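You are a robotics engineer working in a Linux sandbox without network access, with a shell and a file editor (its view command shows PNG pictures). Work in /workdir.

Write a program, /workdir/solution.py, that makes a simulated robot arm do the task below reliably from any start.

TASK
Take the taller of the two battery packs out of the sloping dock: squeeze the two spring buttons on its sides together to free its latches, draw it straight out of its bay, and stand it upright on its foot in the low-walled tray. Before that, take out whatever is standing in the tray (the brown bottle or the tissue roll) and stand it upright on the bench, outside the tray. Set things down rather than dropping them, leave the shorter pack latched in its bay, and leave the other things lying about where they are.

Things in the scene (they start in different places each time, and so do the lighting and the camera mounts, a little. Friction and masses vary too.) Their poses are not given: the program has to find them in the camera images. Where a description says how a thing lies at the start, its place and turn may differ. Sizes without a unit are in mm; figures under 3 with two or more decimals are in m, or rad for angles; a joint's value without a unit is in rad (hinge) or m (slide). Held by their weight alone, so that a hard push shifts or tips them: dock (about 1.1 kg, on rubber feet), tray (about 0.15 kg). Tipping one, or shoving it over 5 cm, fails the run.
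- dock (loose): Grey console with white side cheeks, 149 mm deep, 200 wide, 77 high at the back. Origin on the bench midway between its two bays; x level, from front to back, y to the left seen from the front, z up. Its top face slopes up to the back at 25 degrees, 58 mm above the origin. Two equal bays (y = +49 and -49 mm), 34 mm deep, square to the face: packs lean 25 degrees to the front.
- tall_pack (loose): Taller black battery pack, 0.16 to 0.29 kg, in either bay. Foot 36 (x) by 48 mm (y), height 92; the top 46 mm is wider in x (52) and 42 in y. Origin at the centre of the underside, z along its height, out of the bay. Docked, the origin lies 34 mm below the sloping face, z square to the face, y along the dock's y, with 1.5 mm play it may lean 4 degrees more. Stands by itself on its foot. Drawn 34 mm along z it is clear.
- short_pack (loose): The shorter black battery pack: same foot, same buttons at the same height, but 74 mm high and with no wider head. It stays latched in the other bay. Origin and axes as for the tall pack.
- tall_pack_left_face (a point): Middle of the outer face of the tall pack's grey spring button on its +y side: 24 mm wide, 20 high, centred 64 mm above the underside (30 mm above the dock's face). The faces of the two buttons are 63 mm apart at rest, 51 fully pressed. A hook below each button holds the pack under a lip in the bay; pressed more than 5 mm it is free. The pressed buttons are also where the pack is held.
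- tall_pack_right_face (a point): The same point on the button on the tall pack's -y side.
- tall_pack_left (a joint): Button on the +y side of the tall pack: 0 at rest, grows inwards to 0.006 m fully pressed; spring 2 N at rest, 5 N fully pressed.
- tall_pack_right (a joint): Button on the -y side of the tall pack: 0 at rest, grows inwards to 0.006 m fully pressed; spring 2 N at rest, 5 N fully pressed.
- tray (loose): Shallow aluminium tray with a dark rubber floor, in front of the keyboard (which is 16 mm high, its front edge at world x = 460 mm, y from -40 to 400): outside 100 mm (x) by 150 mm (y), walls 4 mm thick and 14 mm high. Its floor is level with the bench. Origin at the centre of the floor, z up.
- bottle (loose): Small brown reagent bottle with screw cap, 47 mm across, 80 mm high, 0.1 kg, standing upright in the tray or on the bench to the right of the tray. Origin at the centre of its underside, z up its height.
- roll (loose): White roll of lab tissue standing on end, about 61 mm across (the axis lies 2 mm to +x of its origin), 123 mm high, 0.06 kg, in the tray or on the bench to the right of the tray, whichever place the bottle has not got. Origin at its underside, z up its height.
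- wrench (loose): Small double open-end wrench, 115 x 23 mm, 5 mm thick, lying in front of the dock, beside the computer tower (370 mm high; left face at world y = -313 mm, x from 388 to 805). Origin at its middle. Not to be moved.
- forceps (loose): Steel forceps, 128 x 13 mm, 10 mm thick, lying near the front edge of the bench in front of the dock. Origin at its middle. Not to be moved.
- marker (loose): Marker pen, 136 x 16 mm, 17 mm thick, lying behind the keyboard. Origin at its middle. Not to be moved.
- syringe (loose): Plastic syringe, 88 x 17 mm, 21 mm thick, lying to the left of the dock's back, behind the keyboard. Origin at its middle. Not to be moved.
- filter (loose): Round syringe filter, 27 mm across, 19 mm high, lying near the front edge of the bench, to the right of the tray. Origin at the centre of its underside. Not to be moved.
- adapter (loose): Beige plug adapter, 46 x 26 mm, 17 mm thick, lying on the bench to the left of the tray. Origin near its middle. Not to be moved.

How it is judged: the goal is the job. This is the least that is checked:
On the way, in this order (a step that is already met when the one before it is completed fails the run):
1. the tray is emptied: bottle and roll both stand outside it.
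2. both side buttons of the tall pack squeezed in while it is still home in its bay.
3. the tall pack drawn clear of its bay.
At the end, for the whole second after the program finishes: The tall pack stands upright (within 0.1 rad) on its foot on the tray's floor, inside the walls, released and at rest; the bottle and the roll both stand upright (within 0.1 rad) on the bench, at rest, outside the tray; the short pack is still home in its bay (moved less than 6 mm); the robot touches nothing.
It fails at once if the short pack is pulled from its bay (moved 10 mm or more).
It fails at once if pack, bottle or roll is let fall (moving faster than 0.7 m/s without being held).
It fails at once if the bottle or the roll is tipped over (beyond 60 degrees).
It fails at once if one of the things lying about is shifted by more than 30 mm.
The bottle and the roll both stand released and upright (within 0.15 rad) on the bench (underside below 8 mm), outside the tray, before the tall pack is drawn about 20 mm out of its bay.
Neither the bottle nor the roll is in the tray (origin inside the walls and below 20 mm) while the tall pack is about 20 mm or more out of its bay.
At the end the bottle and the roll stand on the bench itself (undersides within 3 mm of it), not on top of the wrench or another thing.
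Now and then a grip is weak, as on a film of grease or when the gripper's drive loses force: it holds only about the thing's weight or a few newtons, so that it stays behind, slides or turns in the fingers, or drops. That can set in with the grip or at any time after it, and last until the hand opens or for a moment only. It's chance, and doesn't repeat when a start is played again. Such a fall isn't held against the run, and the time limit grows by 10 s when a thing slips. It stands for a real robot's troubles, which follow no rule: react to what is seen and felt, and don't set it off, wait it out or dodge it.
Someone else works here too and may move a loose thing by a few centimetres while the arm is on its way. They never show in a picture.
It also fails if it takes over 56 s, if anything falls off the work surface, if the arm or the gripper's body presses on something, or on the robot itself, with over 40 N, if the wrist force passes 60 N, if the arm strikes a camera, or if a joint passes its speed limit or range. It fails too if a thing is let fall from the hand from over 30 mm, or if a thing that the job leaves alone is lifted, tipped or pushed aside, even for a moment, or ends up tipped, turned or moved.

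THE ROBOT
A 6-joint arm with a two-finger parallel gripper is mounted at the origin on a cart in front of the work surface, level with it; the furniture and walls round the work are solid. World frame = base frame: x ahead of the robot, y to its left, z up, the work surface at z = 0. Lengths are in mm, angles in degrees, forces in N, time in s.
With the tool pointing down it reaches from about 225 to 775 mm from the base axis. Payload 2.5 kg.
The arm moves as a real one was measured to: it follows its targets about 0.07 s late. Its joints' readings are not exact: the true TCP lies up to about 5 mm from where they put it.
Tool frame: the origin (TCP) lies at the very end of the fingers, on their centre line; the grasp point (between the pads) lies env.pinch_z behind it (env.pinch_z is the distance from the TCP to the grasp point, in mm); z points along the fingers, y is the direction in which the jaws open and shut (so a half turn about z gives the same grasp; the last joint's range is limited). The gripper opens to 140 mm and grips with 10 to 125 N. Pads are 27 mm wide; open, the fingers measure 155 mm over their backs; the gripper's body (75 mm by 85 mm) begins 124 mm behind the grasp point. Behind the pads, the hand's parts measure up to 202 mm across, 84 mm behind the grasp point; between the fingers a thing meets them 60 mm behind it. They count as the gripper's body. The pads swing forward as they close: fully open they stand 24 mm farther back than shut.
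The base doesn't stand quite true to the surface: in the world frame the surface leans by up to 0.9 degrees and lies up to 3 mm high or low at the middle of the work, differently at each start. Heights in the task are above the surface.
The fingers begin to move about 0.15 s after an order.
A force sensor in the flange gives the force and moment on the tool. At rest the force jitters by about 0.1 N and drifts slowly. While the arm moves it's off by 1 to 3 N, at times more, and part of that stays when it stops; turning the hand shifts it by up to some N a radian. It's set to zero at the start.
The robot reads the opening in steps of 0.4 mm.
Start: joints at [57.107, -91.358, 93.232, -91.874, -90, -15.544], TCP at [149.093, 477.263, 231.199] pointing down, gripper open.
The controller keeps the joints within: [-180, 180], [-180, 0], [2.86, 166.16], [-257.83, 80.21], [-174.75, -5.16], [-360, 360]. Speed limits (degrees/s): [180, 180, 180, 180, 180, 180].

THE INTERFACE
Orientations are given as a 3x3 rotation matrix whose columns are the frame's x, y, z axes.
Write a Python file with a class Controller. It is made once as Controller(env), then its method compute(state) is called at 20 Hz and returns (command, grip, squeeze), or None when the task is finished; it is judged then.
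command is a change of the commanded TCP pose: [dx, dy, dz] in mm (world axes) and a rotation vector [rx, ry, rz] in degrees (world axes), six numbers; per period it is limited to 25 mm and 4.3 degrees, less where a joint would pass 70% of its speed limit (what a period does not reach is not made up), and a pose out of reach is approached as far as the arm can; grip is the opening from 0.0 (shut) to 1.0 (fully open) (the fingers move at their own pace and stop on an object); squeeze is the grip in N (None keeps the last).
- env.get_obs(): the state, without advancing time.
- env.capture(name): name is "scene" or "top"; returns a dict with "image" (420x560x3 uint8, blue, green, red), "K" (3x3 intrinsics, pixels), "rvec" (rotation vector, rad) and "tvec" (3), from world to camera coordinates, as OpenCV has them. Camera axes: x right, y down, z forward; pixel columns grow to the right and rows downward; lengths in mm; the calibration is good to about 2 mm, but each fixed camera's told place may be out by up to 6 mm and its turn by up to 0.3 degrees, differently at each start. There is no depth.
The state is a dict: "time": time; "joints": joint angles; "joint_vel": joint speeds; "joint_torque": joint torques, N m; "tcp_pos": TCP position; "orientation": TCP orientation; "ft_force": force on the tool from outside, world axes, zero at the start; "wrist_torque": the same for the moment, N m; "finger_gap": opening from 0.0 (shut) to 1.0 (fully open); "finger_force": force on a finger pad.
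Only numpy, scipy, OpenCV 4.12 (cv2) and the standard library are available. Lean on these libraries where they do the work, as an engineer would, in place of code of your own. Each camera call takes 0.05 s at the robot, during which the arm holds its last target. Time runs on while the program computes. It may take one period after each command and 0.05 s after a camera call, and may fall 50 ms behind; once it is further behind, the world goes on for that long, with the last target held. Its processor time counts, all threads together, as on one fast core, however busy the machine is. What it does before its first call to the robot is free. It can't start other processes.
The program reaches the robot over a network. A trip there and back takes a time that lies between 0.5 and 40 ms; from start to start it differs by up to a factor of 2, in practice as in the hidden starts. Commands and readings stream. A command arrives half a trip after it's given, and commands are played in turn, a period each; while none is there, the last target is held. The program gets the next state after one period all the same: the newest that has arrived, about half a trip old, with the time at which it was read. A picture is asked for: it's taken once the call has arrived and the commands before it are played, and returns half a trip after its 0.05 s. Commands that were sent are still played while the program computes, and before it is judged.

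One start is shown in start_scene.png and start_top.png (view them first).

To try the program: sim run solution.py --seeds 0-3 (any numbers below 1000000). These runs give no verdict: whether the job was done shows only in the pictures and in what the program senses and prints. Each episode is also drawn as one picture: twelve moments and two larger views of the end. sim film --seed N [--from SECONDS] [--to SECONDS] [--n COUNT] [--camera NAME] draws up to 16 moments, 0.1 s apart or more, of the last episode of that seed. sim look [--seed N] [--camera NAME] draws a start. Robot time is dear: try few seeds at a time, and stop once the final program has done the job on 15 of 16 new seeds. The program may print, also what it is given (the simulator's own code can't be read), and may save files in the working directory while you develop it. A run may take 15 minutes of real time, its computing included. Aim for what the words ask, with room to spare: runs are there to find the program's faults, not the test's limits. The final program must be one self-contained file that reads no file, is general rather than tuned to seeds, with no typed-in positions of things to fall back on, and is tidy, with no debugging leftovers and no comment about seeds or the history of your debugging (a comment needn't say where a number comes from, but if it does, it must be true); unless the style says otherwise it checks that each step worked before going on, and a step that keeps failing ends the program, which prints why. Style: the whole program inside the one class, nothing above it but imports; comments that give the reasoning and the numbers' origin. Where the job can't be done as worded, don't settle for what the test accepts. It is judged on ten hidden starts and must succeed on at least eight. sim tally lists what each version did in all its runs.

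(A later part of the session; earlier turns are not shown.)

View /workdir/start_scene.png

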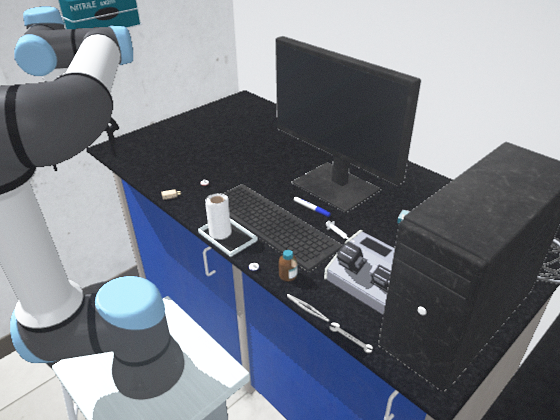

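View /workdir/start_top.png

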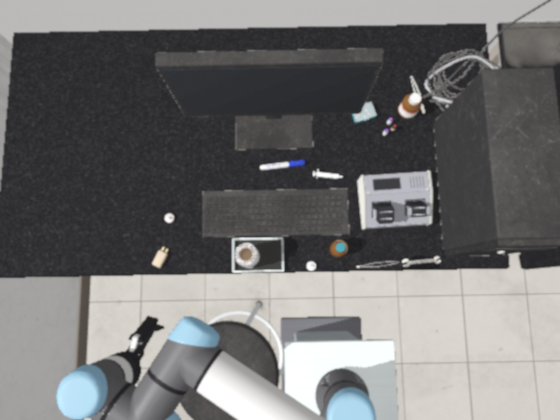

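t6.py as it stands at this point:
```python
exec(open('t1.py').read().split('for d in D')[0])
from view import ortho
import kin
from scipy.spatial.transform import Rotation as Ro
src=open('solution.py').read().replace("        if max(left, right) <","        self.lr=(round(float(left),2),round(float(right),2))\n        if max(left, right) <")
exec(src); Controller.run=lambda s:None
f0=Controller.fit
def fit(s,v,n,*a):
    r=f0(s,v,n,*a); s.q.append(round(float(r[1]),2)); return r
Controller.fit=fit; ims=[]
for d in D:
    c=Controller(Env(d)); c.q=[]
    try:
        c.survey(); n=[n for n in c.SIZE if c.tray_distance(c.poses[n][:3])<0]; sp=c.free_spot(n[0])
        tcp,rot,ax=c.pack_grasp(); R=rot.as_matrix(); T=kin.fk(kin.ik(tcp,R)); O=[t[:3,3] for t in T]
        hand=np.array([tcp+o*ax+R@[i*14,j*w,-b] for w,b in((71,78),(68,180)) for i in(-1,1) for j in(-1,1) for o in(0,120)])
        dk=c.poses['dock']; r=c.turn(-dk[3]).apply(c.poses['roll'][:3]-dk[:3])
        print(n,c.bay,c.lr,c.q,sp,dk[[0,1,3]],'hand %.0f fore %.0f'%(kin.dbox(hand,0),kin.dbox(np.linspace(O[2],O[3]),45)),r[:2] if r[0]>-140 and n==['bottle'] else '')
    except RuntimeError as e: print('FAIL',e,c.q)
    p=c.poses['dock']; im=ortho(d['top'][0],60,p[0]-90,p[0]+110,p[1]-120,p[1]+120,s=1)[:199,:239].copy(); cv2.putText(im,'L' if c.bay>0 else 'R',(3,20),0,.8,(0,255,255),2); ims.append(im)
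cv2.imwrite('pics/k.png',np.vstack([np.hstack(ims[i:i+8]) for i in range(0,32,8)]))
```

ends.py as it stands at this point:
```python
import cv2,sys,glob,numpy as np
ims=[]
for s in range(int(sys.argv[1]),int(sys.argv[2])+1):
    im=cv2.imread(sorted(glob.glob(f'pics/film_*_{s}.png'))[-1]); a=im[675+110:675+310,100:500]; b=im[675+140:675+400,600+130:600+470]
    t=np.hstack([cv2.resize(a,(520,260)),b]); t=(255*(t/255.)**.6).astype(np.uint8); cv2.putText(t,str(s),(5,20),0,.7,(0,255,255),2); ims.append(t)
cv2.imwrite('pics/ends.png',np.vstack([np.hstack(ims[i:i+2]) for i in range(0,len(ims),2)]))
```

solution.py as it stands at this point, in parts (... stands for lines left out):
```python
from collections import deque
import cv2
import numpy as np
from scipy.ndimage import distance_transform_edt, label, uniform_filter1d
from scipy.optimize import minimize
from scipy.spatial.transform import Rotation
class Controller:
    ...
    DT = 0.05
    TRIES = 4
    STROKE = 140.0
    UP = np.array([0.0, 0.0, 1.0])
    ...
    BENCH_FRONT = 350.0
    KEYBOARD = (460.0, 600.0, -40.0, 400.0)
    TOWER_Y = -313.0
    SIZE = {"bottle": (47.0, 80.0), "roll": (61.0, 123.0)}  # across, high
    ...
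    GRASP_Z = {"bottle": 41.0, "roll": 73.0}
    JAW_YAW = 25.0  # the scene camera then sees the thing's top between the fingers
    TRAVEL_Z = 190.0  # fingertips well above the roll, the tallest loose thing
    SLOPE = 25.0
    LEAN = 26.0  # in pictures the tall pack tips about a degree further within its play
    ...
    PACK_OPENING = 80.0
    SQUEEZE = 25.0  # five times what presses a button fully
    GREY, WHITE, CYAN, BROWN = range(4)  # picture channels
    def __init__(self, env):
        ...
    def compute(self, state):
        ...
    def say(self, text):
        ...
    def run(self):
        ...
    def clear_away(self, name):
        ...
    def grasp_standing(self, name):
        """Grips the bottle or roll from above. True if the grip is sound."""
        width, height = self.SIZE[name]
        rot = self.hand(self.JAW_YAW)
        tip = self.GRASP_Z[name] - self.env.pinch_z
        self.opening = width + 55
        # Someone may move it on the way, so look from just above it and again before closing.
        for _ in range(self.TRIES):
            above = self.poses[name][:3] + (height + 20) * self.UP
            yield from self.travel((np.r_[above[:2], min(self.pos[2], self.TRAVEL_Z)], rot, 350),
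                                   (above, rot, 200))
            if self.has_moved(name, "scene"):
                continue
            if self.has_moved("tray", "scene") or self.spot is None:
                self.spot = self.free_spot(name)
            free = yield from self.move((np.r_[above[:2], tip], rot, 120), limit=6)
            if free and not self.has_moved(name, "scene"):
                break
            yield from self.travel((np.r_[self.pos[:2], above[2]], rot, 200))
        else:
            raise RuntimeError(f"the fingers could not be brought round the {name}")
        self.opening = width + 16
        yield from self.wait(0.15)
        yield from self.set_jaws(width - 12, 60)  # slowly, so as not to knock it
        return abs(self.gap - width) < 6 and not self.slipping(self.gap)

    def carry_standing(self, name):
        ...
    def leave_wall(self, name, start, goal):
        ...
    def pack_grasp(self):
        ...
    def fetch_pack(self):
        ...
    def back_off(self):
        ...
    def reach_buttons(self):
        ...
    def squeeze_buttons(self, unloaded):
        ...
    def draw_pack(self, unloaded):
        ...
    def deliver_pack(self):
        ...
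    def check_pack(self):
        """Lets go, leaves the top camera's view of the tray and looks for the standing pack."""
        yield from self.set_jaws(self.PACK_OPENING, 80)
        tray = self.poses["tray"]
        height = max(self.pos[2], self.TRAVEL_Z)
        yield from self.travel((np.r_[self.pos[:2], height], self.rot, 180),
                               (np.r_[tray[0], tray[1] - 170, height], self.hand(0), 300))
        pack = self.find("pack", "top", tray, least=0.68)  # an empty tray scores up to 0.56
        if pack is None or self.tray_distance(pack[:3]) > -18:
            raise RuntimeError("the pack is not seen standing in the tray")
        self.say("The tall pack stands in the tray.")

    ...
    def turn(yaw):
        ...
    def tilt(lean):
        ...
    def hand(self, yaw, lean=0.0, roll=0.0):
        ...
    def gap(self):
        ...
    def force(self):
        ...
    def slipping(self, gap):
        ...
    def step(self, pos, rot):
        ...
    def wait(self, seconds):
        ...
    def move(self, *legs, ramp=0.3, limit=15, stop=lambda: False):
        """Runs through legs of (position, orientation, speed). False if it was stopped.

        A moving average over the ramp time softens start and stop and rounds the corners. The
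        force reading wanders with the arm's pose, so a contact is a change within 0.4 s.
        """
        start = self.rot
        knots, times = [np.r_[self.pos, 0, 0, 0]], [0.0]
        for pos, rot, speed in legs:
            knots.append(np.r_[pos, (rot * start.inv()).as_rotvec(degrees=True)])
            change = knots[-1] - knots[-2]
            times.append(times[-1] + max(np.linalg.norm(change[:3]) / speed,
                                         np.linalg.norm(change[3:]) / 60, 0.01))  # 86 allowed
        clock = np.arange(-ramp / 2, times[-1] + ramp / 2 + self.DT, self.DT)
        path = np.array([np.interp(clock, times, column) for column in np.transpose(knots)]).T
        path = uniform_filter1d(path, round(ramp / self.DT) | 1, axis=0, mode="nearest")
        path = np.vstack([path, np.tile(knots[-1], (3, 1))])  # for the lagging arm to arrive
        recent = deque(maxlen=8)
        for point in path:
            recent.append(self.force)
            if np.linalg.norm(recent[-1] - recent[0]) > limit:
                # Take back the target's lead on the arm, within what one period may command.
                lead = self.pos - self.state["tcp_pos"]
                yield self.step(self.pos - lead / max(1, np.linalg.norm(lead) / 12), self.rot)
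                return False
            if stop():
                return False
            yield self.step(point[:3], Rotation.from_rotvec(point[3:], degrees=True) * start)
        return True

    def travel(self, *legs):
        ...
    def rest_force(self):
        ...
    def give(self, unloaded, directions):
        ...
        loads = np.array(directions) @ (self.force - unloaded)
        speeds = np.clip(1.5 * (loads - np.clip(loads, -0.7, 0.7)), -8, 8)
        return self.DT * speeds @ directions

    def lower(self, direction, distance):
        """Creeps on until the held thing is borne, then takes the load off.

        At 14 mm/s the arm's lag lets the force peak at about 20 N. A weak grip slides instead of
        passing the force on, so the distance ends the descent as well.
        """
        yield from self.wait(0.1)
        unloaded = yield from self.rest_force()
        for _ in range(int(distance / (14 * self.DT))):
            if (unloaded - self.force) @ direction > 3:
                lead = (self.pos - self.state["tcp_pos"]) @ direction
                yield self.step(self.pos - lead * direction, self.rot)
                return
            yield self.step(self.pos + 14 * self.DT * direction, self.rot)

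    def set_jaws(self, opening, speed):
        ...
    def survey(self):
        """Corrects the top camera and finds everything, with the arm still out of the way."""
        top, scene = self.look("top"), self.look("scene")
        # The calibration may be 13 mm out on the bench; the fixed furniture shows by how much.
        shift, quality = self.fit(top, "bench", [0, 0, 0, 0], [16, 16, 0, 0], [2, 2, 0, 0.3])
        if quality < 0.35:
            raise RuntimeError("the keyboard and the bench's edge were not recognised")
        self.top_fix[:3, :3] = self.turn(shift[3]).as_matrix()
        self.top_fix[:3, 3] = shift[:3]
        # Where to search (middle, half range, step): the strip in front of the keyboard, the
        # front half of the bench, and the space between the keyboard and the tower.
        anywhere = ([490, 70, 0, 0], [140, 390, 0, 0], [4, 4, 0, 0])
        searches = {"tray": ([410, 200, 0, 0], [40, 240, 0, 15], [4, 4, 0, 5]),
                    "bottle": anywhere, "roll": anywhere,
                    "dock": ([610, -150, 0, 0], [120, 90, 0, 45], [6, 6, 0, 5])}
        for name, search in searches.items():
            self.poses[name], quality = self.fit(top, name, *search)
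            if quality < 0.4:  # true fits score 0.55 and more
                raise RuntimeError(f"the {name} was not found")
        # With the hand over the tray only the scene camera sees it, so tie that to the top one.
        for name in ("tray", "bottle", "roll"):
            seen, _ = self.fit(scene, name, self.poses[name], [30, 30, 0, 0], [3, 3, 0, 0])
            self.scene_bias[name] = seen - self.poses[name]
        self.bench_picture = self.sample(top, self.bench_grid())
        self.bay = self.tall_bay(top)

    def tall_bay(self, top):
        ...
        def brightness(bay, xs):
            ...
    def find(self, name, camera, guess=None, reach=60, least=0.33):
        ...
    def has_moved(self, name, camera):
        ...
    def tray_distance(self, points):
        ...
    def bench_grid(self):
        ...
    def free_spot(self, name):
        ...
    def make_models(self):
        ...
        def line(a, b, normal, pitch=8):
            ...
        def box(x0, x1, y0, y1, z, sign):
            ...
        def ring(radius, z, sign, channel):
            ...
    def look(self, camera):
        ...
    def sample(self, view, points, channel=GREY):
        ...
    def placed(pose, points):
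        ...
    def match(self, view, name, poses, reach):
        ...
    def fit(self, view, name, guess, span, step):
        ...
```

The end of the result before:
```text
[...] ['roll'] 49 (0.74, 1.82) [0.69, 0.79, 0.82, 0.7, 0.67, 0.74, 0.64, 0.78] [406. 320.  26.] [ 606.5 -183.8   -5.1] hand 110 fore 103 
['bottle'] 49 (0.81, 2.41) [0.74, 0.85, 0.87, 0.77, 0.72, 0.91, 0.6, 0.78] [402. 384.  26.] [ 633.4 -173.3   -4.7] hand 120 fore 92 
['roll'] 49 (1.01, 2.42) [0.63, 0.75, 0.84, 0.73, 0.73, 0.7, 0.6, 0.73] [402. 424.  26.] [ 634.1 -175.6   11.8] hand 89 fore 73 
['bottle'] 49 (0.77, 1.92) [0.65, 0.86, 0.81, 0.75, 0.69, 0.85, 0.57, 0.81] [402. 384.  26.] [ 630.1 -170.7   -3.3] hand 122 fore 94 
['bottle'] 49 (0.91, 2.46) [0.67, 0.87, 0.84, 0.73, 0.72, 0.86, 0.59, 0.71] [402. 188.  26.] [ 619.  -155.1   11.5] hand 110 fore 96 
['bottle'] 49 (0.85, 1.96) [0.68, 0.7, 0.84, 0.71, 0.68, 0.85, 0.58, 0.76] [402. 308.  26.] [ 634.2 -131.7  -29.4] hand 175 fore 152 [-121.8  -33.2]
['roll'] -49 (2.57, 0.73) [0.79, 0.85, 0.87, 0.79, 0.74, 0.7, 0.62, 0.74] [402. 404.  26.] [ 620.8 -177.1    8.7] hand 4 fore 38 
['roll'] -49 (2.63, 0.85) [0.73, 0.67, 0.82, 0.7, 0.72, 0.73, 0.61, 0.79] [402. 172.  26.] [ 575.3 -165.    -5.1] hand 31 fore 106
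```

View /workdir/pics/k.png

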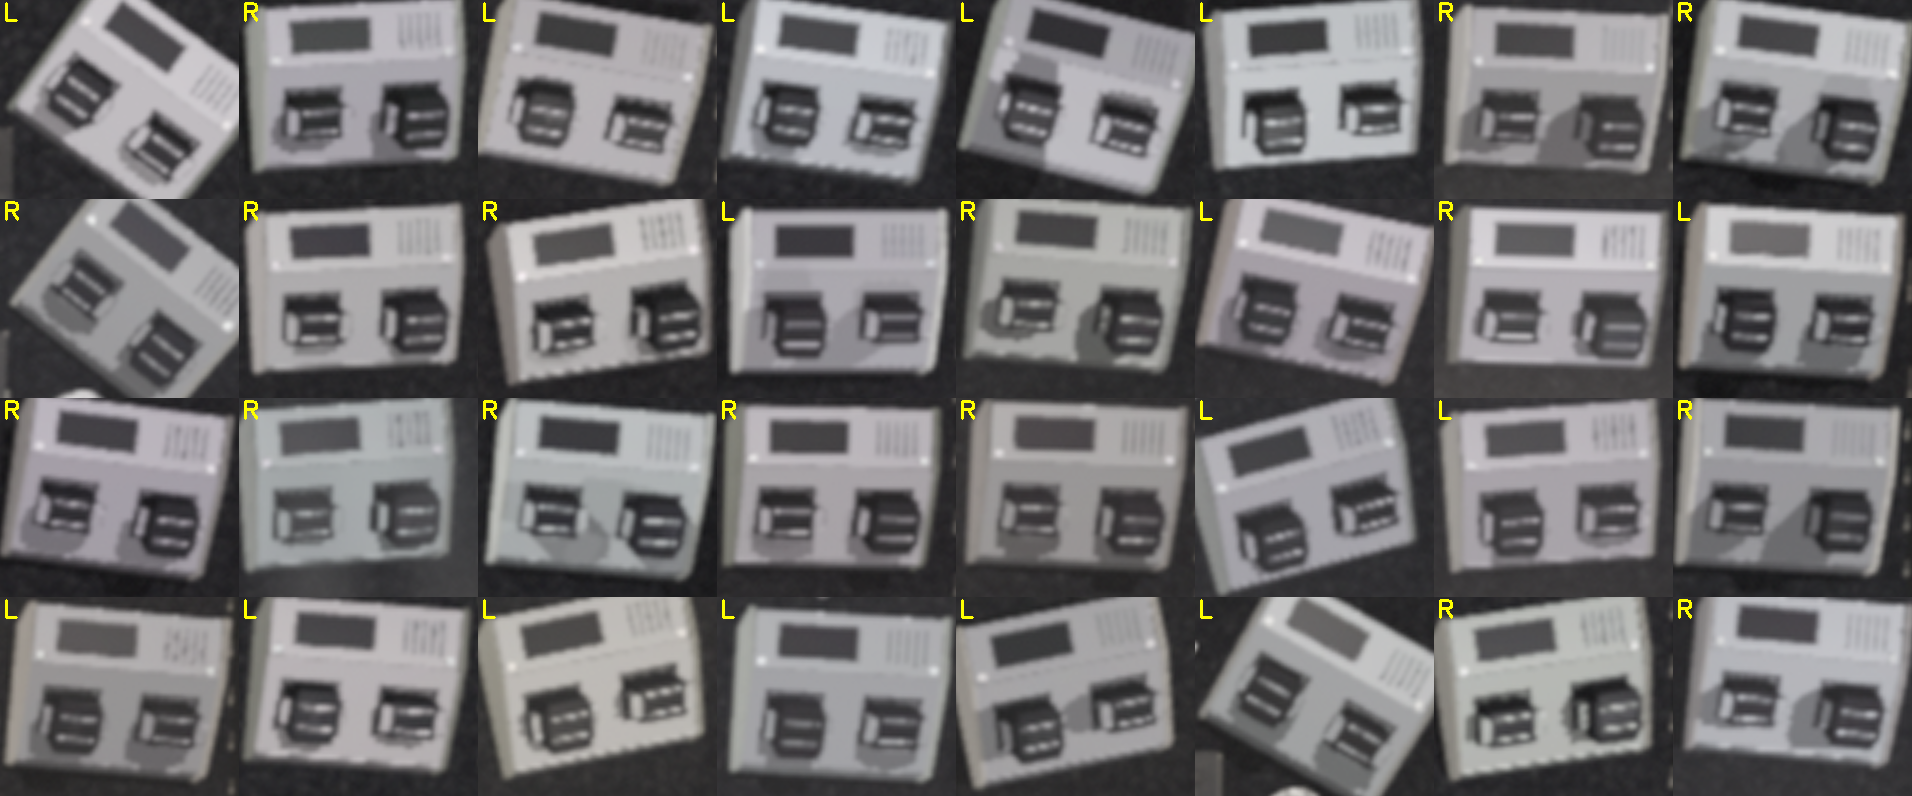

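```bash
cd /workdir; python3 - <<'E'
s=open('solution.py').read()
def rep(a,b):
    global s
    assert s.count(a)==1,(a,s.count(a)); s=s.replace(a,b)
rep("([610, -150, 0, 0], [120, 90, 0, 45], [6, 6, 0, 5])","([570, -150, 0, -10], [170, 85, 0, 50], [7, 7, 0, 5])")
rep("lets the force peak at about 20 N. A weak grip slides instead of\n        passing","keeps the force's peak under about 30 N. A weak grip slides instead\n        of passing")
rep("  # an empty tray scores up to 0.56","  # without it: 0.56 at most")
rep('''            change = knots[-1] - knots[-2]
''','''            change = knots[-1] - knots[-2]
            # Turn at no more than 60 degrees/s; the controller allows 86.
''')
rep("0.01))  # 86 allowed","0.01))")
rep('''At 14 mm/s the arm's lag keeps the force's peak under about 30 N.''','''At 14 mm/s the force peaks below about 30 N despite the arm's lag.''')
open('solution.py','w').write(s)
E
awk 'length>100{print FILENAME": "FNR}' solution.py; cp old/* data/; python3 t6.py | awk '{print}' | cut -c1-150 | grep -E 'FAIL|481|50[679]\.|-3[67]\.|-29\.'; python3 t6.py | wc -l;  python3 t6.py | grep -c FAIL
for s in 200 201 202 203 208 209 210 211 212 213 214 215; do sim look --seed $s --camera top >/dev/null; done; python3 - <<'E'
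import cv2,numpy as np
ims=[]
for s in [200,201,202,203,208,209,210,211,212,213,214,215]:
    im=cv2.resize(cv2.imread(f'/workdir/pics/look_{s}.png'),(448,336)); cv2.putText(im,str(s),(5,30),0,1,(0,255,255),2); ims.append(im)
cv2.imwrite('/workdir/pics/k.png',np.vstack([np.hstack(ims[i:i+4]) for i in (0,4,8)]))
E
```

View /workdir/pics/k.png

```text
solution.py: 383
['bottle'] -49 (1.44, 0.69) [0.69, 0.82, 0.87, 0.76, 0.7, 0.74, 0.59, 0.75] [406. 372.  26.] [ 644.1 -127.9  -29.6] hand 94 fore 101 
['bottle'] 49 (0.72, 2.26) [0.66, 0.84, 0.87, 0.76, 0.76, 0.8, 0.6, 0.78] [398. 376.  26.] [ 605.5 -146.7  -36.1] hand 164 fore 151 
['roll'] 49 (0.77, 2.73) [0.77, 0.82, 0.87, 0.75, 0.79, 0.75, 0.62, 0.74] [402. 332.  26.] [ 506.9 -169.4    4.5] hand 114 fore 200 
['roll'] -49 (2.42, 1.05) [0.67, 0.77, 0.81, 0.72, 0.72, 0.69, 0.62, 0.74] [406. 428.  26.] [ 509. -181.   -3.] hand 14 fore 170 
['bottle'] -49 (1.78, 0.88) [0.71, 0.83, 0.83, 0.74, 0.67, 0.87, 0.58, 0.8] [402. 184.  26.] [ 610.4 -153.1  -37.8] hand 81 fore 114 [-129.7  -27.4]
['bottle'] -49 (2.23, 0.82) [0.67, 0.89, 0.83, 0.73, 0.69, 0.79, 0.62, 0.79] [402. 380.  26.] [ 481.4 -170.6   -1.5] hand 23 fore 201 [-84.4 260.5]
['bottle'] 49 (0.85, 1.96) [0.68, 0.7, 0.84, 0.71, 0.68, 0.85, 0.58, 0.76] [402. 308.  26.] [ 634.  -131.8  -29.4] hand 175 fore 152 [-121.8  -33. ]
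48
0
[ WARN:0@0.009] global loadsave.cpp:275 findDecoder imread_('/workdir/pics/look_200.png'): can't open/read file: check file path/integrity
Traceback (most recent call last):
  File "<stdin>", line 4, in <module>
cv2.error: OpenCV(4.12.0) /io/opencv/modules/imgproc/src/resize.cpp:4208: error: (-215:Assertion failed) !ssize.empty() in function 'resize'
```

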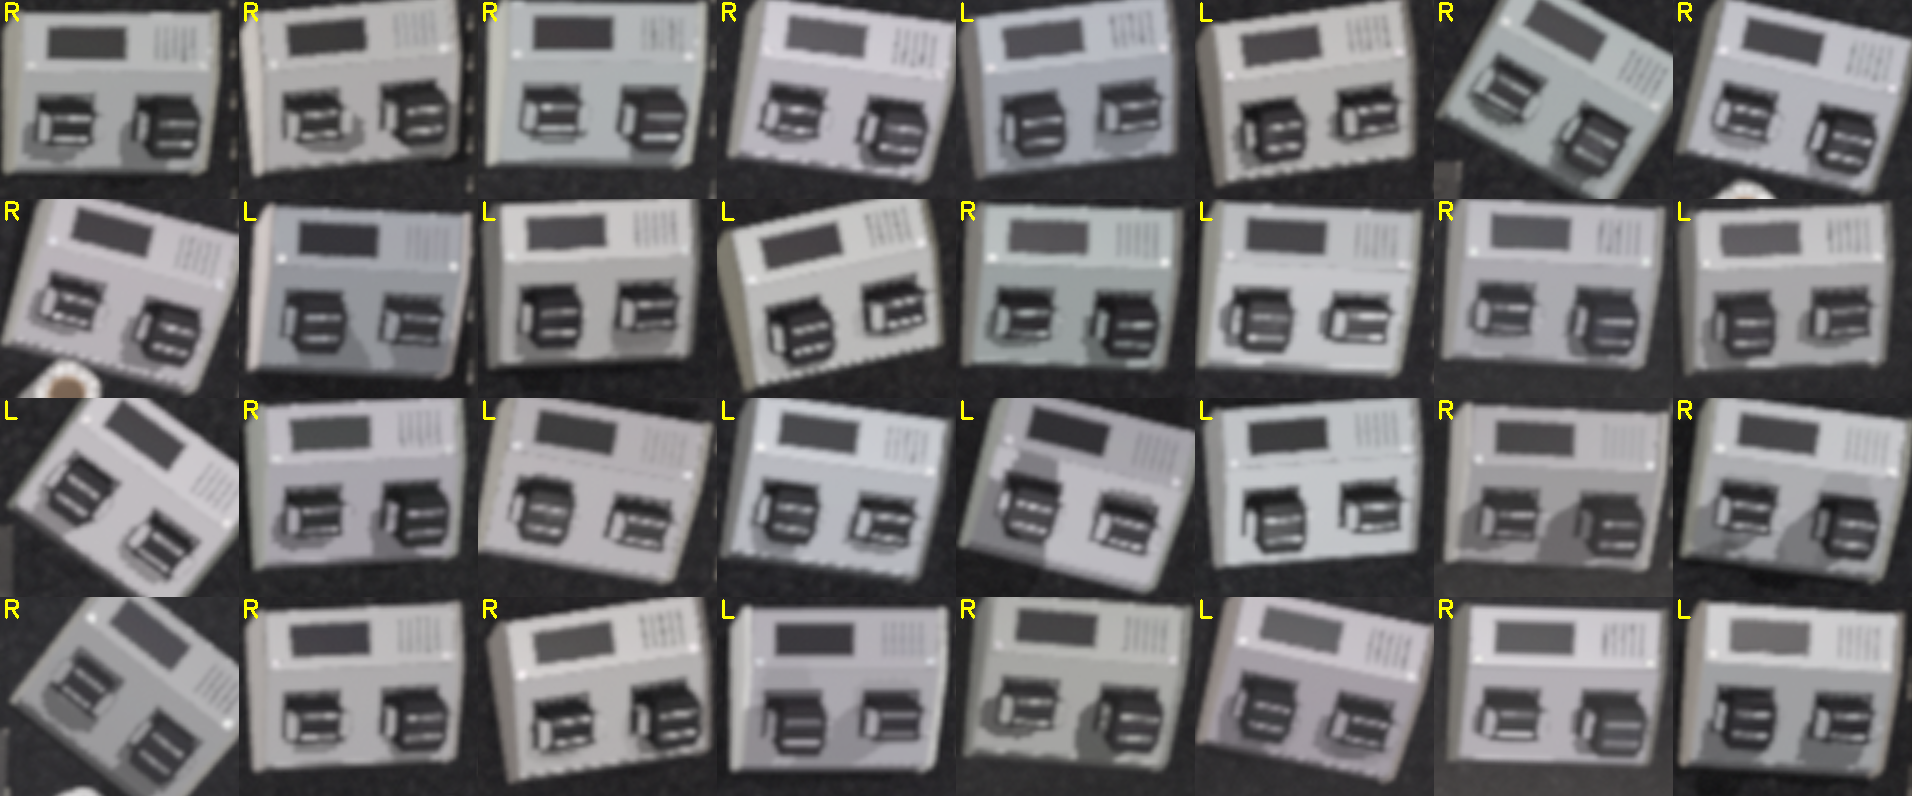

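```bash
cd /workdir; sed -n 380,386p solution.py; ls pics | grep look; python3 - <<'E'
import cv2,numpy as np,glob
ims=[]
for s in [200,201,202,203,208,209,210,211,212,213,214,215]:
    im=cv2.resize(cv2.imread(glob.glob(f'/workdir/pics/look*{s}*.png')[0]),(448,336)); cv2.putText(im,str(s),(5,30),0,1,(0,255,255),2); ims.append(im)
cv2.imwrite('/workdir/pics/k.png',np.vstack([np.hstack(ims[i:i+4]) for i in (0,4,8)]))
E
```

View /workdir/pics/k.png

```text
    def lower(self, direction, distance):
        """Creeps on until the held thing is borne, then takes the load off.

        At 14 mm/s the force peaks below about 30 N despite the arm's lag. A weak grip slides instead
        of passing the force on, so the distance ends the descent as well.
        """
        yield from self.wait(0.1)
look_1.png
look_10.png
look_11.png
look_12.png
look_13.png
look_14.png
look_3.png
look_4.png
look_5.png
look_6.png
look_7.png
look_8.png
look_9.png
Traceback (most recent call last):
  File "<stdin>", line 4, in <module>
IndexError: list index out of range
```

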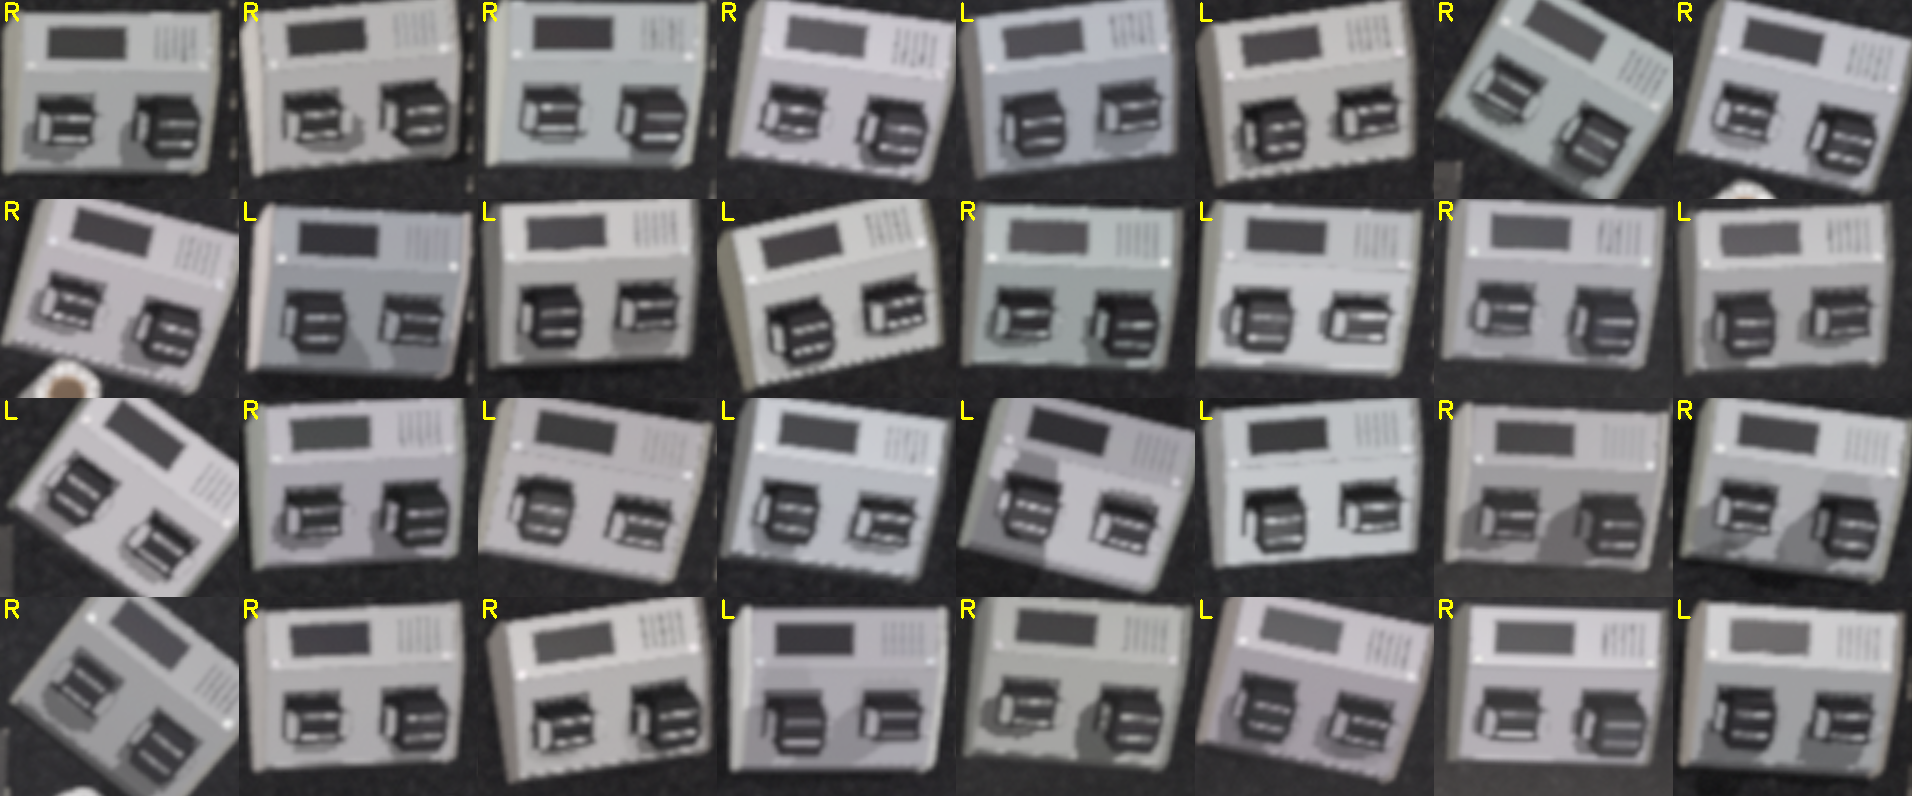

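```bash
cd /workdir; python3 - <<'E'
s=open('solution.py').read()
s=s.replace('''A weak grip slides instead
        of passing''','''A weak grip slides
        instead of passing''')
open('solution.py','w').write(s)
import cv2,numpy as np,glob
ims=[]
for i,s in enumerate([200,201,202,203,208,209,210,211,212,213,214,215]):
    im=cv2.resize(cv2.imread(f'/workdir/pics/look_{i+3}.png'),(448,336)); cv2.putText(im,str(s),(5,30),0,1,(0,255,255),2); ims.append(im)
cv2.imwrite('/workdir/pics/k2.png',np.vstack([np.hstack(ims[i:i+4]) for i in (0,4,8)]))
E
```

View /workdir/pics/k2.png

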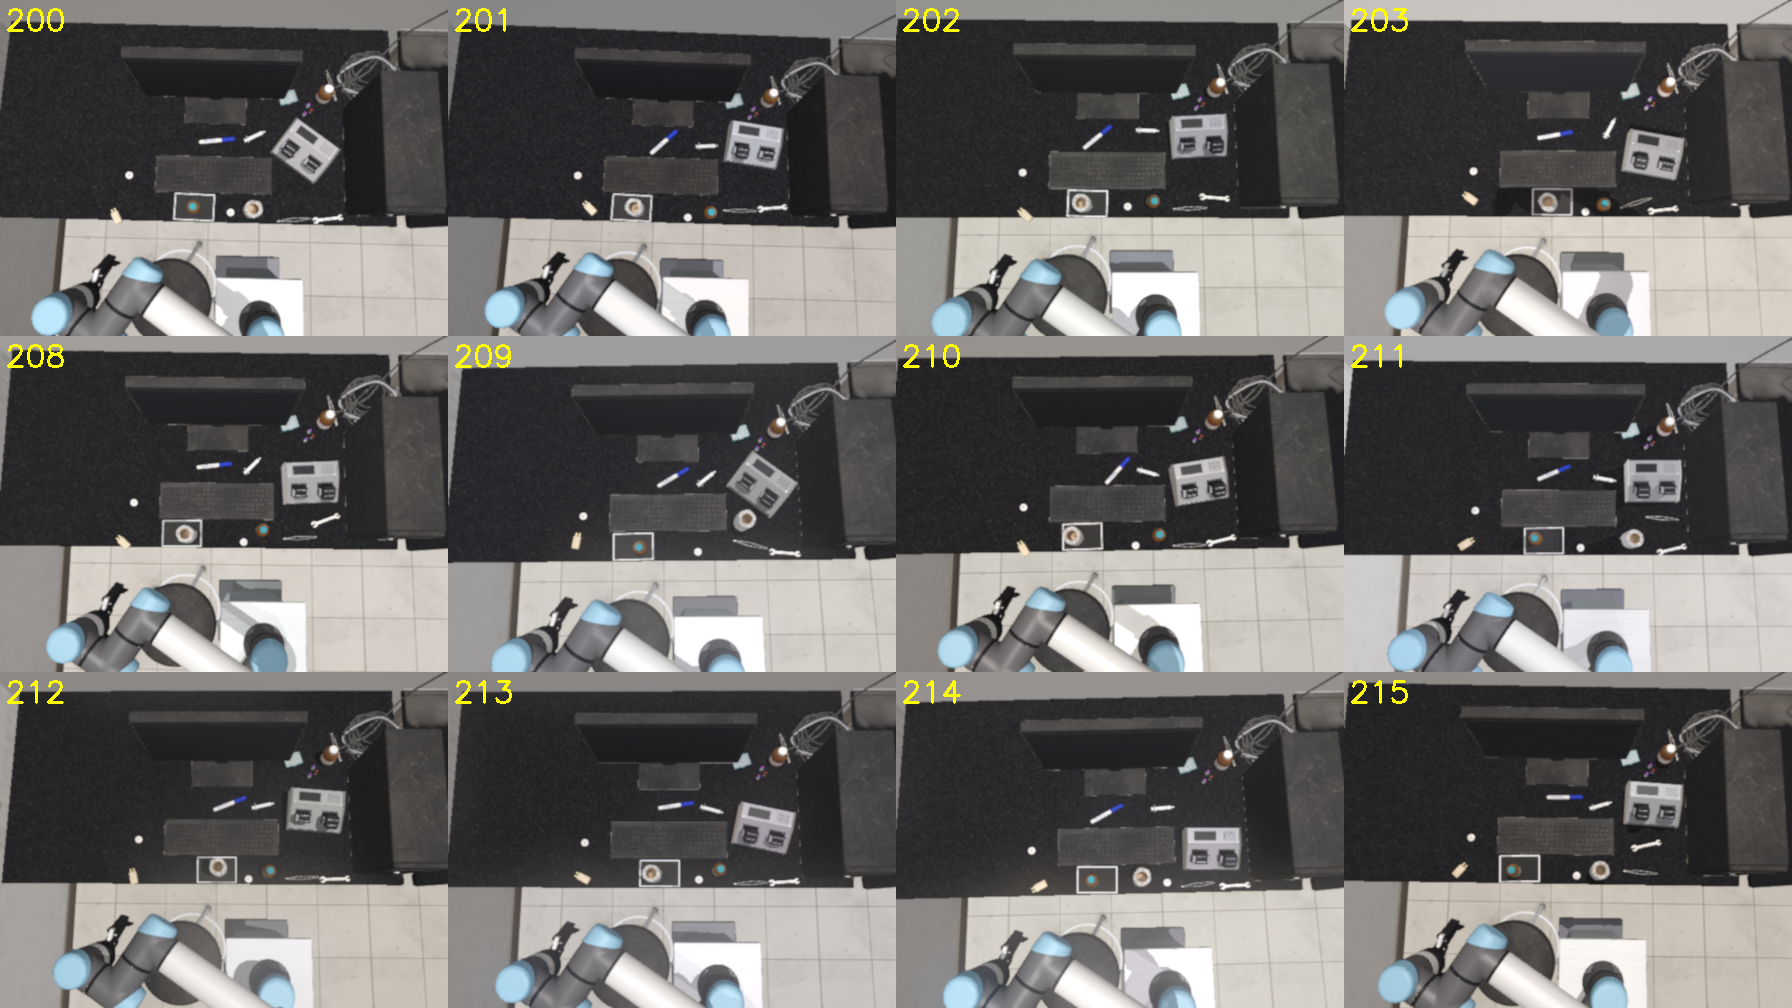

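```bash
cd /workdir; sim run solution.py --seeds 203,209,210,214; sim tally | tail -1
```

```text
seed 203: ran (30.13 s, 0.61 s of it while the program computed)
  peaks (forces smoothed over 0.04 s; joint_speed as a share of its limit): {'wrist_N': 20.44, 'joint_speed': 0.33}; upsets: ['roll was moved 23 mm at 2.1 s']
  printed:
    [  2.5 s] The roll has moved by 22 mm.
    [ 13.4 s] The roll stands on the bench.
    [ 20.1 s] The tall pack is out of its bay.
    [ 28.7 s] The tall pack stands in the tray.
seed 209: ran (29.27 s, 0.82 s of it while the program computed)
  peaks (forces smoothed over 0.04 s; joint_speed as a share of its limit): {'wrist_N': 21.43, 'joint_speed': 0.25}
  printed:
    [ 11.9 s] The bottle stands on the bench.
    [ 19.1 s] The tall pack is out of its bay.
    [ 27.9 s] The tall pack stands in the tray.
seed 210: ran (30.43 s, 0.83 s of it while the program computed)
  peaks (forces smoothed over 0.04 s; joint_speed as a share of its limit): {'wrist_N': 12.24, 'joint_speed': 0.38}; upsets: ['roll was moved 23 mm at 1.8 s']
  printed:
    [  2.5 s] The roll has moved by 24 mm.
    [ 12.7 s] The roll stands on the bench.
    [ 19.8 s] The tall pack is out of its bay.
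    [ 29.0 s] The tall pack stands in the tray.
seed 214: ran (28.65 s, 0.75 s of it while the program computed)
  peaks (forces smoothed over 0.04 s; joint_speed as a share of its limit): {'wrist_N': 21.14, 'joint_speed': 0.51}; upsets: ['roll was moved 24 mm at 2.1 s']
  printed:
    [ 11.8 s] The bottle stands on the bench.
    [ 18.9 s] The tall pack is out of its bay.
    [ 27.3 s] The tall pack stands in the tray.
seed 203 drawn, picture: /workdir/pics/film_71_203.png
seed 209 drawn, picture: /workdir/pics/film_71_209.png
seed 210 drawn, picture: /workdir/pics/film_71_210.png
seed 214 drawn, picture: /workdir/pics/film_71_214.png
4 run
version 6, solution.py as it stands: 4 runs, on seeds 203,209-210,214; peak wrist force 21 N, highest fall 0 mm, largest shift of a thing to be left alone 0 mm
```

```bash
cd /workdir; sed -i 's/        self.opening = width + 55$/        self.opening = width + 72  # wide enough to miss it even if it is moved at the last moment/' solution.py; grep -n "width + 72" solution.py; awk 'length>100' solution.py; sim run solution.py --seeds 300-307 | grep -v drawn; python3 ends.py 300 307
```

View /workdir/pics/ends.png

```text
107:        self.opening = width + 72  # wide enough to miss it even if it is moved at the last moment
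seed 300: ran (29.91 s, 0.57 s of it while the program computed)
  peaks (forces smoothed over 0.04 s; joint_speed as a share of its limit): {'wrist_N': 18.14, 'joint_speed': 0.35}; upsets: ['roll was moved 15 mm at 14.2 s']
  printed:
    [ 12.6 s] The bottle stands on the bench.
    [ 19.8 s] The tall pack is out of its bay.
    [ 28.5 s] The tall pack stands in the tray.
seed 301: ran (29.68 s, 0.3 s of it while the program computed)
  peaks (forces smoothed over 0.04 s; joint_speed as a share of its limit): {'wrist_N': 17.82, 'joint_speed': 0.36}; upsets: ['roll was moved 23 mm at 3.4 s']
  printed:
    [ 12.3 s] The bottle stands on the bench.
    [ 19.6 s] The tall pack is out of its bay.
    [ 28.3 s] The tall pack stands in the tray.
seed 302: ran (35.64 s, 0.68 s of it while the program computed)
  peaks (forces smoothed over 0.04 s; joint_speed as a share of its limit): {'wrist_N': 14.94, 'joint_speed': 0.4}; upsets: ['roll was moved 35 mm at 1.5 s']
  printed:
    [  2.4 s] The roll has moved by 35 mm.
    [  5.7 s] The grip on the roll is not sound.
    [ 18.8 s] The roll stands on the bench.
    [ 25.7 s] The tall pack is out of its bay.
    [ 34.3 s] The tall pack stands in the tray.
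seed 303: ran (29.56 s, 0.47 s of it while the program computed)
  peaks (forces smoothed over 0.04 s; joint_speed as a share of its limit): {'wrist_N': 14.78, 'joint_speed': 0.56}
  printed:
    [ 12.5 s] The bottle stands on the bench.
    [ 19.2 s] The tall pack is out of its bay.
    [ 28.2 s] The tall pack stands in the tray.
seed 304: ran (28.97 s, 0.52 s of it while the program computed)
  peaks (forces smoothed over 0.04 s; joint_speed as a share of its limit): {'wrist_N': 20.44, 'joint_speed': 0.41}
  printed:
    [ 12.6 s] The roll stands on the bench.
    [ 19.4 s] The tall pack is out of its bay.
    [ 27.6 s] The tall pack stands in the tray.
seed 305: ran (29.1 s, 0.53 s of it while the program computed)
  peaks (forces smoothed over 0.04 s; joint_speed as a share of its limit): {'wrist_N': 14.62, 'joint_speed': 0.34}; upsets: ['roll was moved 32 mm at 1.4 s']
  printed:
    [  2.5 s] The roll has moved by 32 mm.
    [ 12.5 s] The roll stands on the bench.
    [ 19.6 s] The tall pack is out of its bay.
    [ 27.7 s] The tall pack stands in the tray.
seed 306: ran (29.2 s, 0.53 s of it while the program computed)
  peaks (forces smoothed over 0.04 s; joint_speed as a share of its limit): {'wrist_N': 16.18, 'joint_speed': 0.38}; upsets: ['roll was moved 31 mm at 1.8 s']
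  printed:
    [ 12.5 s] The bottle stands on the bench.
    [ 19.6 s] The tall pack is out of its bay.
    [ 27.8 s] The tall pack stands in the tray.
seed 307: ran (28.63 s, 0.37 s of it while the program computed)
  peaks (forces smoothed over 0.04 s; joint_speed as a share of its limit): {'wrist_N': 23.12, 'joint_speed': 0.37}
  printed:
    [ 12.3 s] The bottle stands on the bench.
    [ 18.9 s] The tall pack is out of its bay.
    [ 27.2 s] The tall pack stands in the tray.
8 run
```

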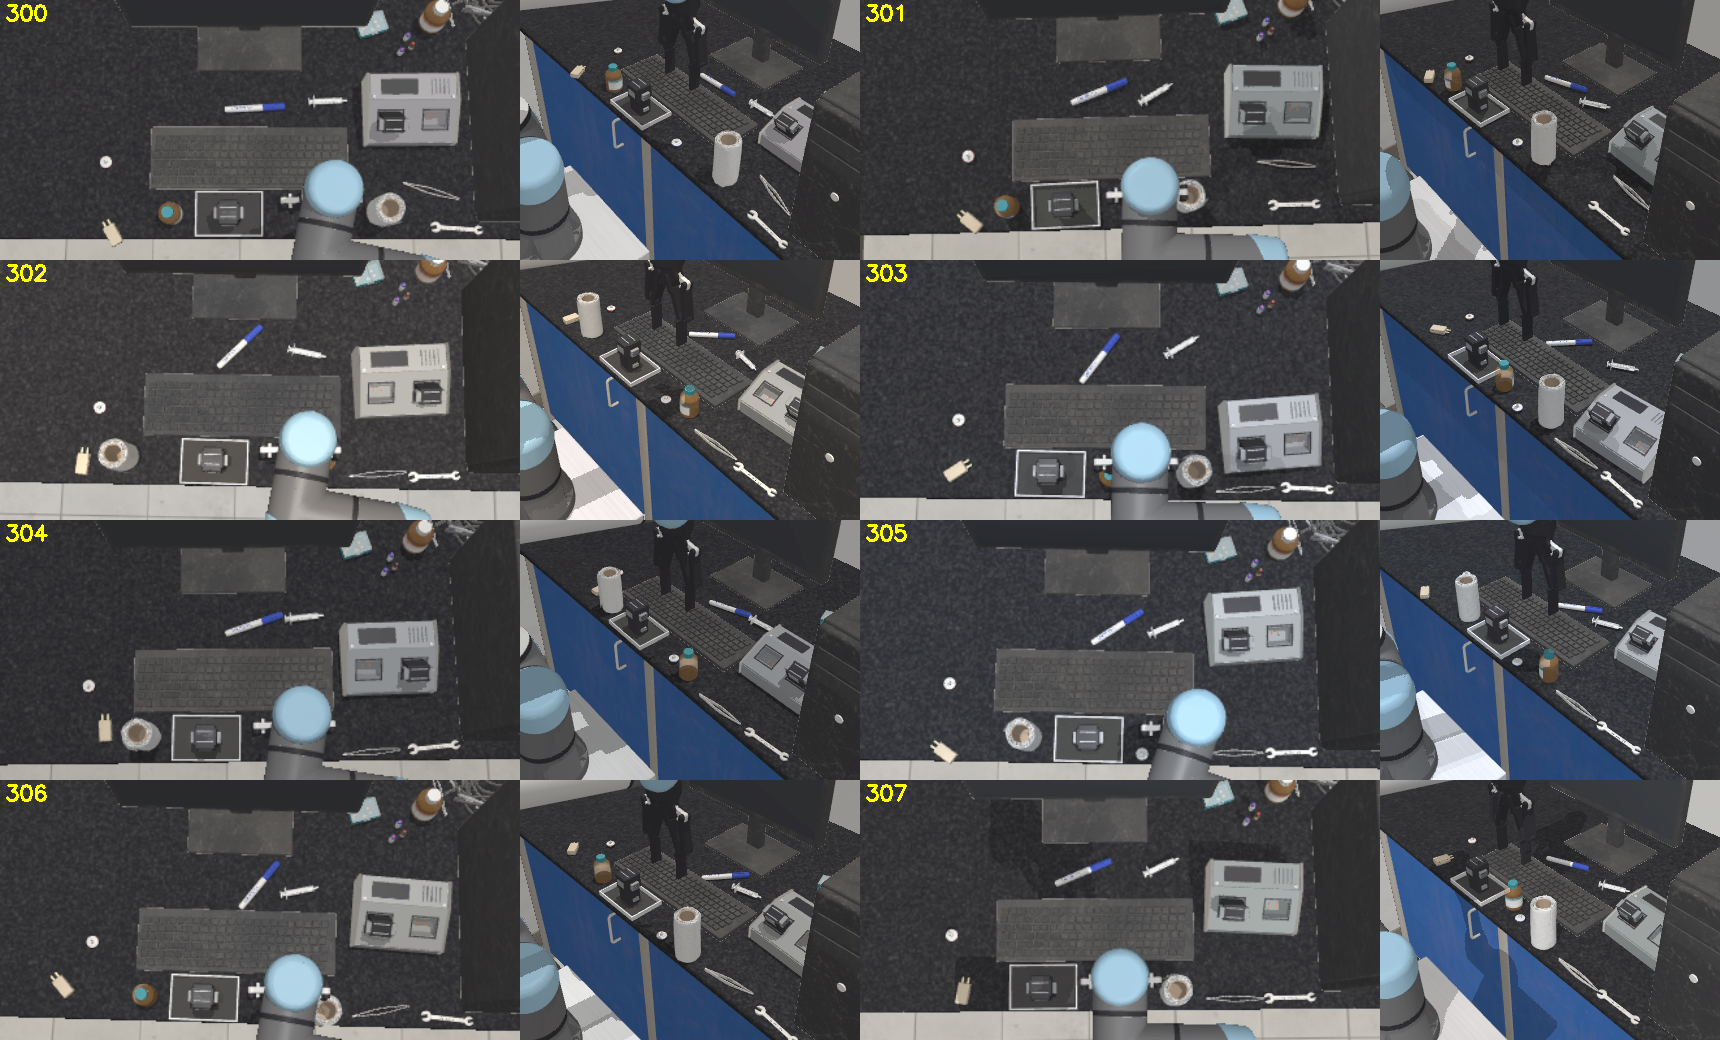

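```bash
cd /workdir; sim run solution.py --seeds 308-315 | grep -v drawn; python3 ends.py 308 315; sim tally
```

View /workdir/pics/ends.png

```text
seed 308: ran (28.99 s, 0.72 s of it while the program computed)
  peaks (forces smoothed over 0.04 s; joint_speed as a share of its limit): {'wrist_N': 14.07, 'joint_speed': 0.29}; upsets: ['roll was moved 21 mm at 13.3 s']
  printed:
    [ 11.8 s] The bottle stands on the bench.
    [ 18.9 s] The tall pack is out of its bay.
    [ 27.6 s] The tall pack stands in the tray.
seed 309: ran (28.67 s, 0.62 s of it while the program computed)
  peaks (forces smoothed over 0.04 s; joint_speed as a share of its limit): {'wrist_N': 24.93, 'joint_speed': 0.31}
  printed:
    [ 12.5 s] The roll stands on the bench.
    [ 19.2 s] The tall pack is out of its bay.
    [ 27.3 s] The tall pack stands in the tray.
seed 310: ran (33.82 s, 0.54 s of it while the program computed)
  peaks (forces smoothed over 0.04 s; joint_speed as a share of its limit): {'wrist_N': 15.05, 'joint_speed': 0.48}
  printed:
    [  5.1 s] The grip on the bottle is not sound.
    [ 16.6 s] The bottle stands on the bench.
    [ 23.6 s] The tall pack is out of its bay.
    [ 32.4 s] The tall pack stands in the tray.
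seed 311: ran (28.77 s, 0.45 s of it while the program computed)
  peaks (forces smoothed over 0.04 s; joint_speed as a share of its limit): {'wrist_N': 17.8, 'joint_speed': 0.34}
  printed:
    [ 11.9 s] The bottle stands on the bench.
    [ 18.7 s] The tall pack is out of its bay.
    [ 27.4 s] The tall pack stands in the tray.
seed 312: ran (30.89 s, 0.57 s of it while the program computed)
  peaks (forces smoothed over 0.04 s; joint_speed as a share of its limit): {'wrist_N': 13.23, 'joint_speed': 0.4}; upsets: ['roll was moved 31 mm at 1.7 s']
  printed:
    [  2.3 s] The roll has moved by 31 mm.
    [ 13.2 s] The roll stands on the bench.
    [ 20.3 s] The tall pack is out of its bay.
    [ 29.5 s] The tall pack stands in the tray.
seed 313: ran (29.82 s, 0.59 s of it while the program computed)
  peaks (forces smoothed over 0.04 s; joint_speed as a share of its limit): {'wrist_N': 17.96, 'joint_speed': 0.33}; upsets: ['roll was moved 16 mm at 13.2 s']
  printed:
    [ 12.3 s] The bottle stands on the bench.
    [ 19.1 s] The tall pack is out of its bay.
    [ 28.4 s] The tall pack stands in the tray.
seed 314: ran (28.87 s, 0.54 s of it while the program computed)
  peaks (forces smoothed over 0.04 s; joint_speed as a share of its limit): {'wrist_N': 10.57, 'joint_speed': 0.32}; upsets: ['roll was moved 18 mm at 1.5 s']
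  printed:
    [  2.3 s] The roll has moved by 18 mm.
    [ 12.2 s] The roll stands on the bench.
    [ 18.9 s] The tall pack is out of its bay.
    [ 27.5 s] The tall pack stands in the tray.
seed 315: ran (28.2 s, 0.57 s of it while the program computed)
  peaks (forces smoothed over 0.04 s; joint_speed as a share of its limit): {'wrist_N': 8.81, 'joint_speed': 0.35}
  printed:
    [ 11.6 s] The bottle stands on the bench.
    [ 18.3 s] The tall pack is out of its bay.
    [ 26.8 s] The tall pack stands in the tray.
8 run
version 1, cap.py: 48 runs, on seeds 0-15,200-231; peak wrist force 0 N, highest fall 0 mm, largest shift of a thing to be left alone 0 mm
version 2, dev.py: 2 runs, on seeds 0-1; peak wrist force 20 N, highest fall 0 mm, largest shift of a thing to be left alone 0 mm
version 3, dev.py: 6 runs, on seeds 0,2-6; peak wrist force 20 N, highest fall 0 mm, largest shift of a thing to be left alone 1 mm
version 4, inj.py: 3 runs, on seeds 0,3,5; peak wrist force 20 N, highest fall 8 mm, largest shift of a thing to be left alone 0 mm
version 5, solution.py: 8 runs, on seeds 100-107; peak wrist force 28 N, highest fall 0 mm, largest shift of a thing to be left alone 0 mm
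version 6, solution.py: 4 runs, on seeds 203,209-210,214; peak wrist force 21 N, highest fall 0 mm, largest shift of a thing to be left alone 0 mm
version 7, solution.py as it stands: 16 runs, on seeds 300-315; peak wrist force 25 N, highest fall 0 mm, largest shift of a thing to be left alone 1 mm
```

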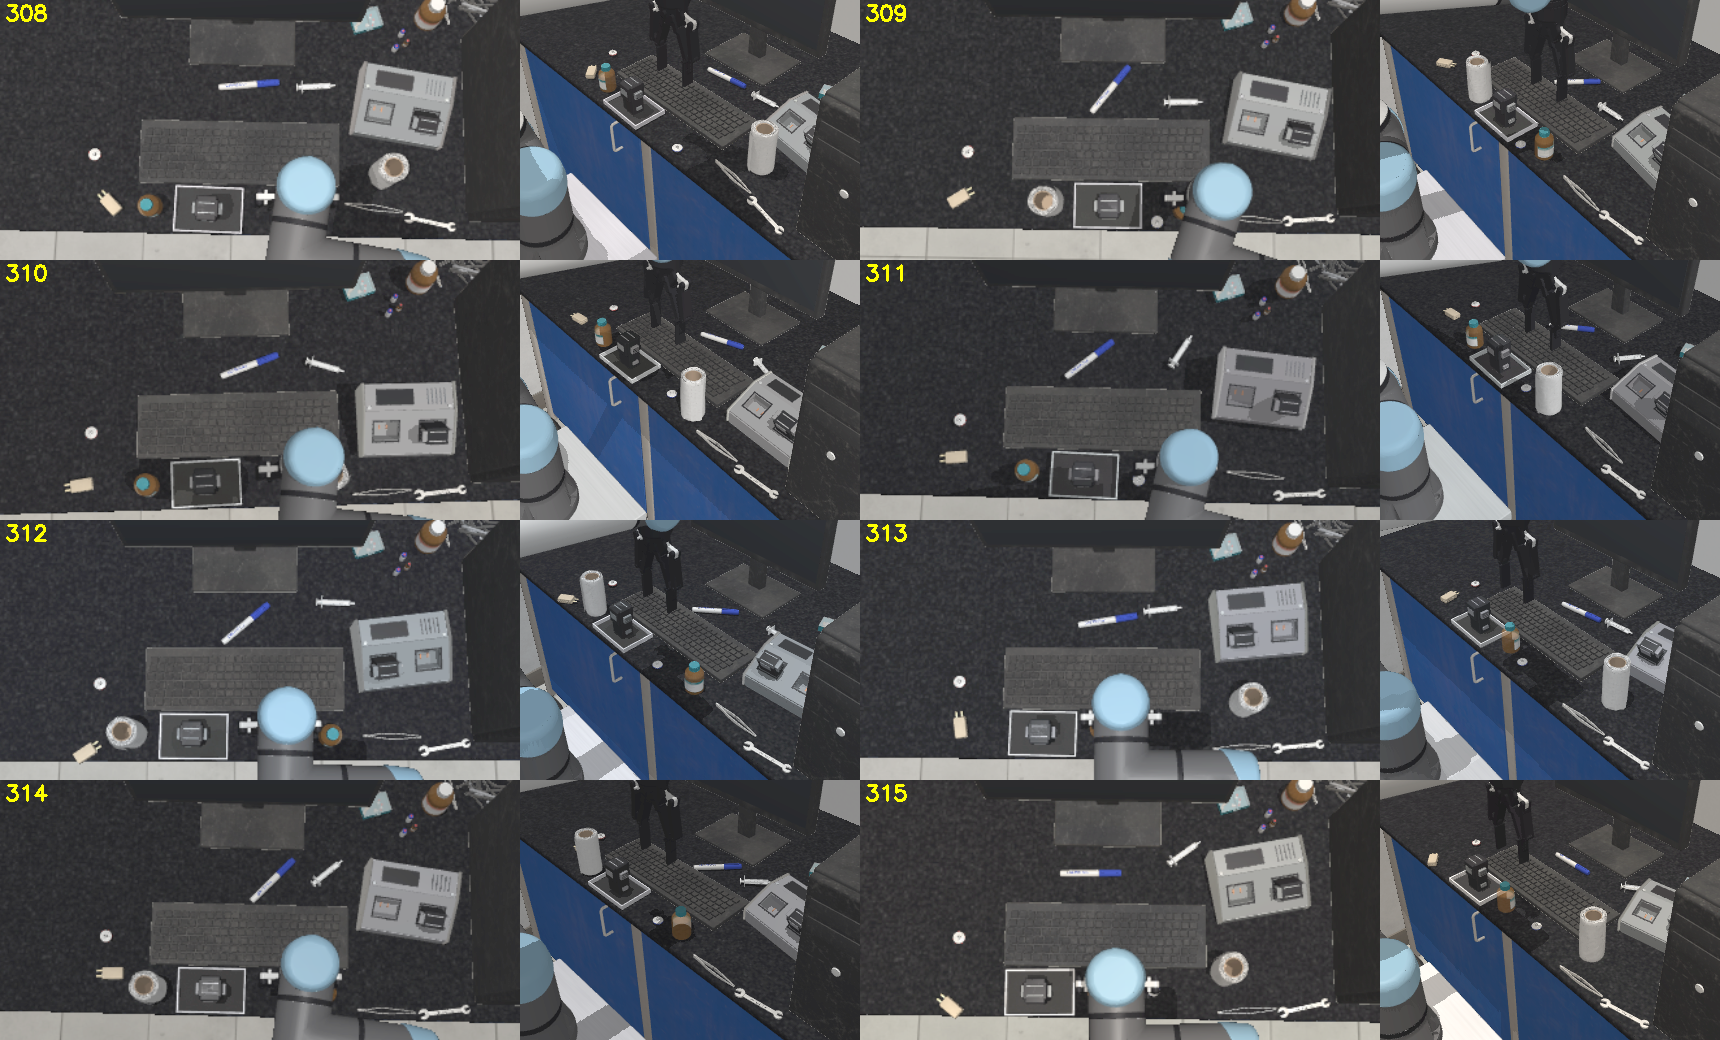

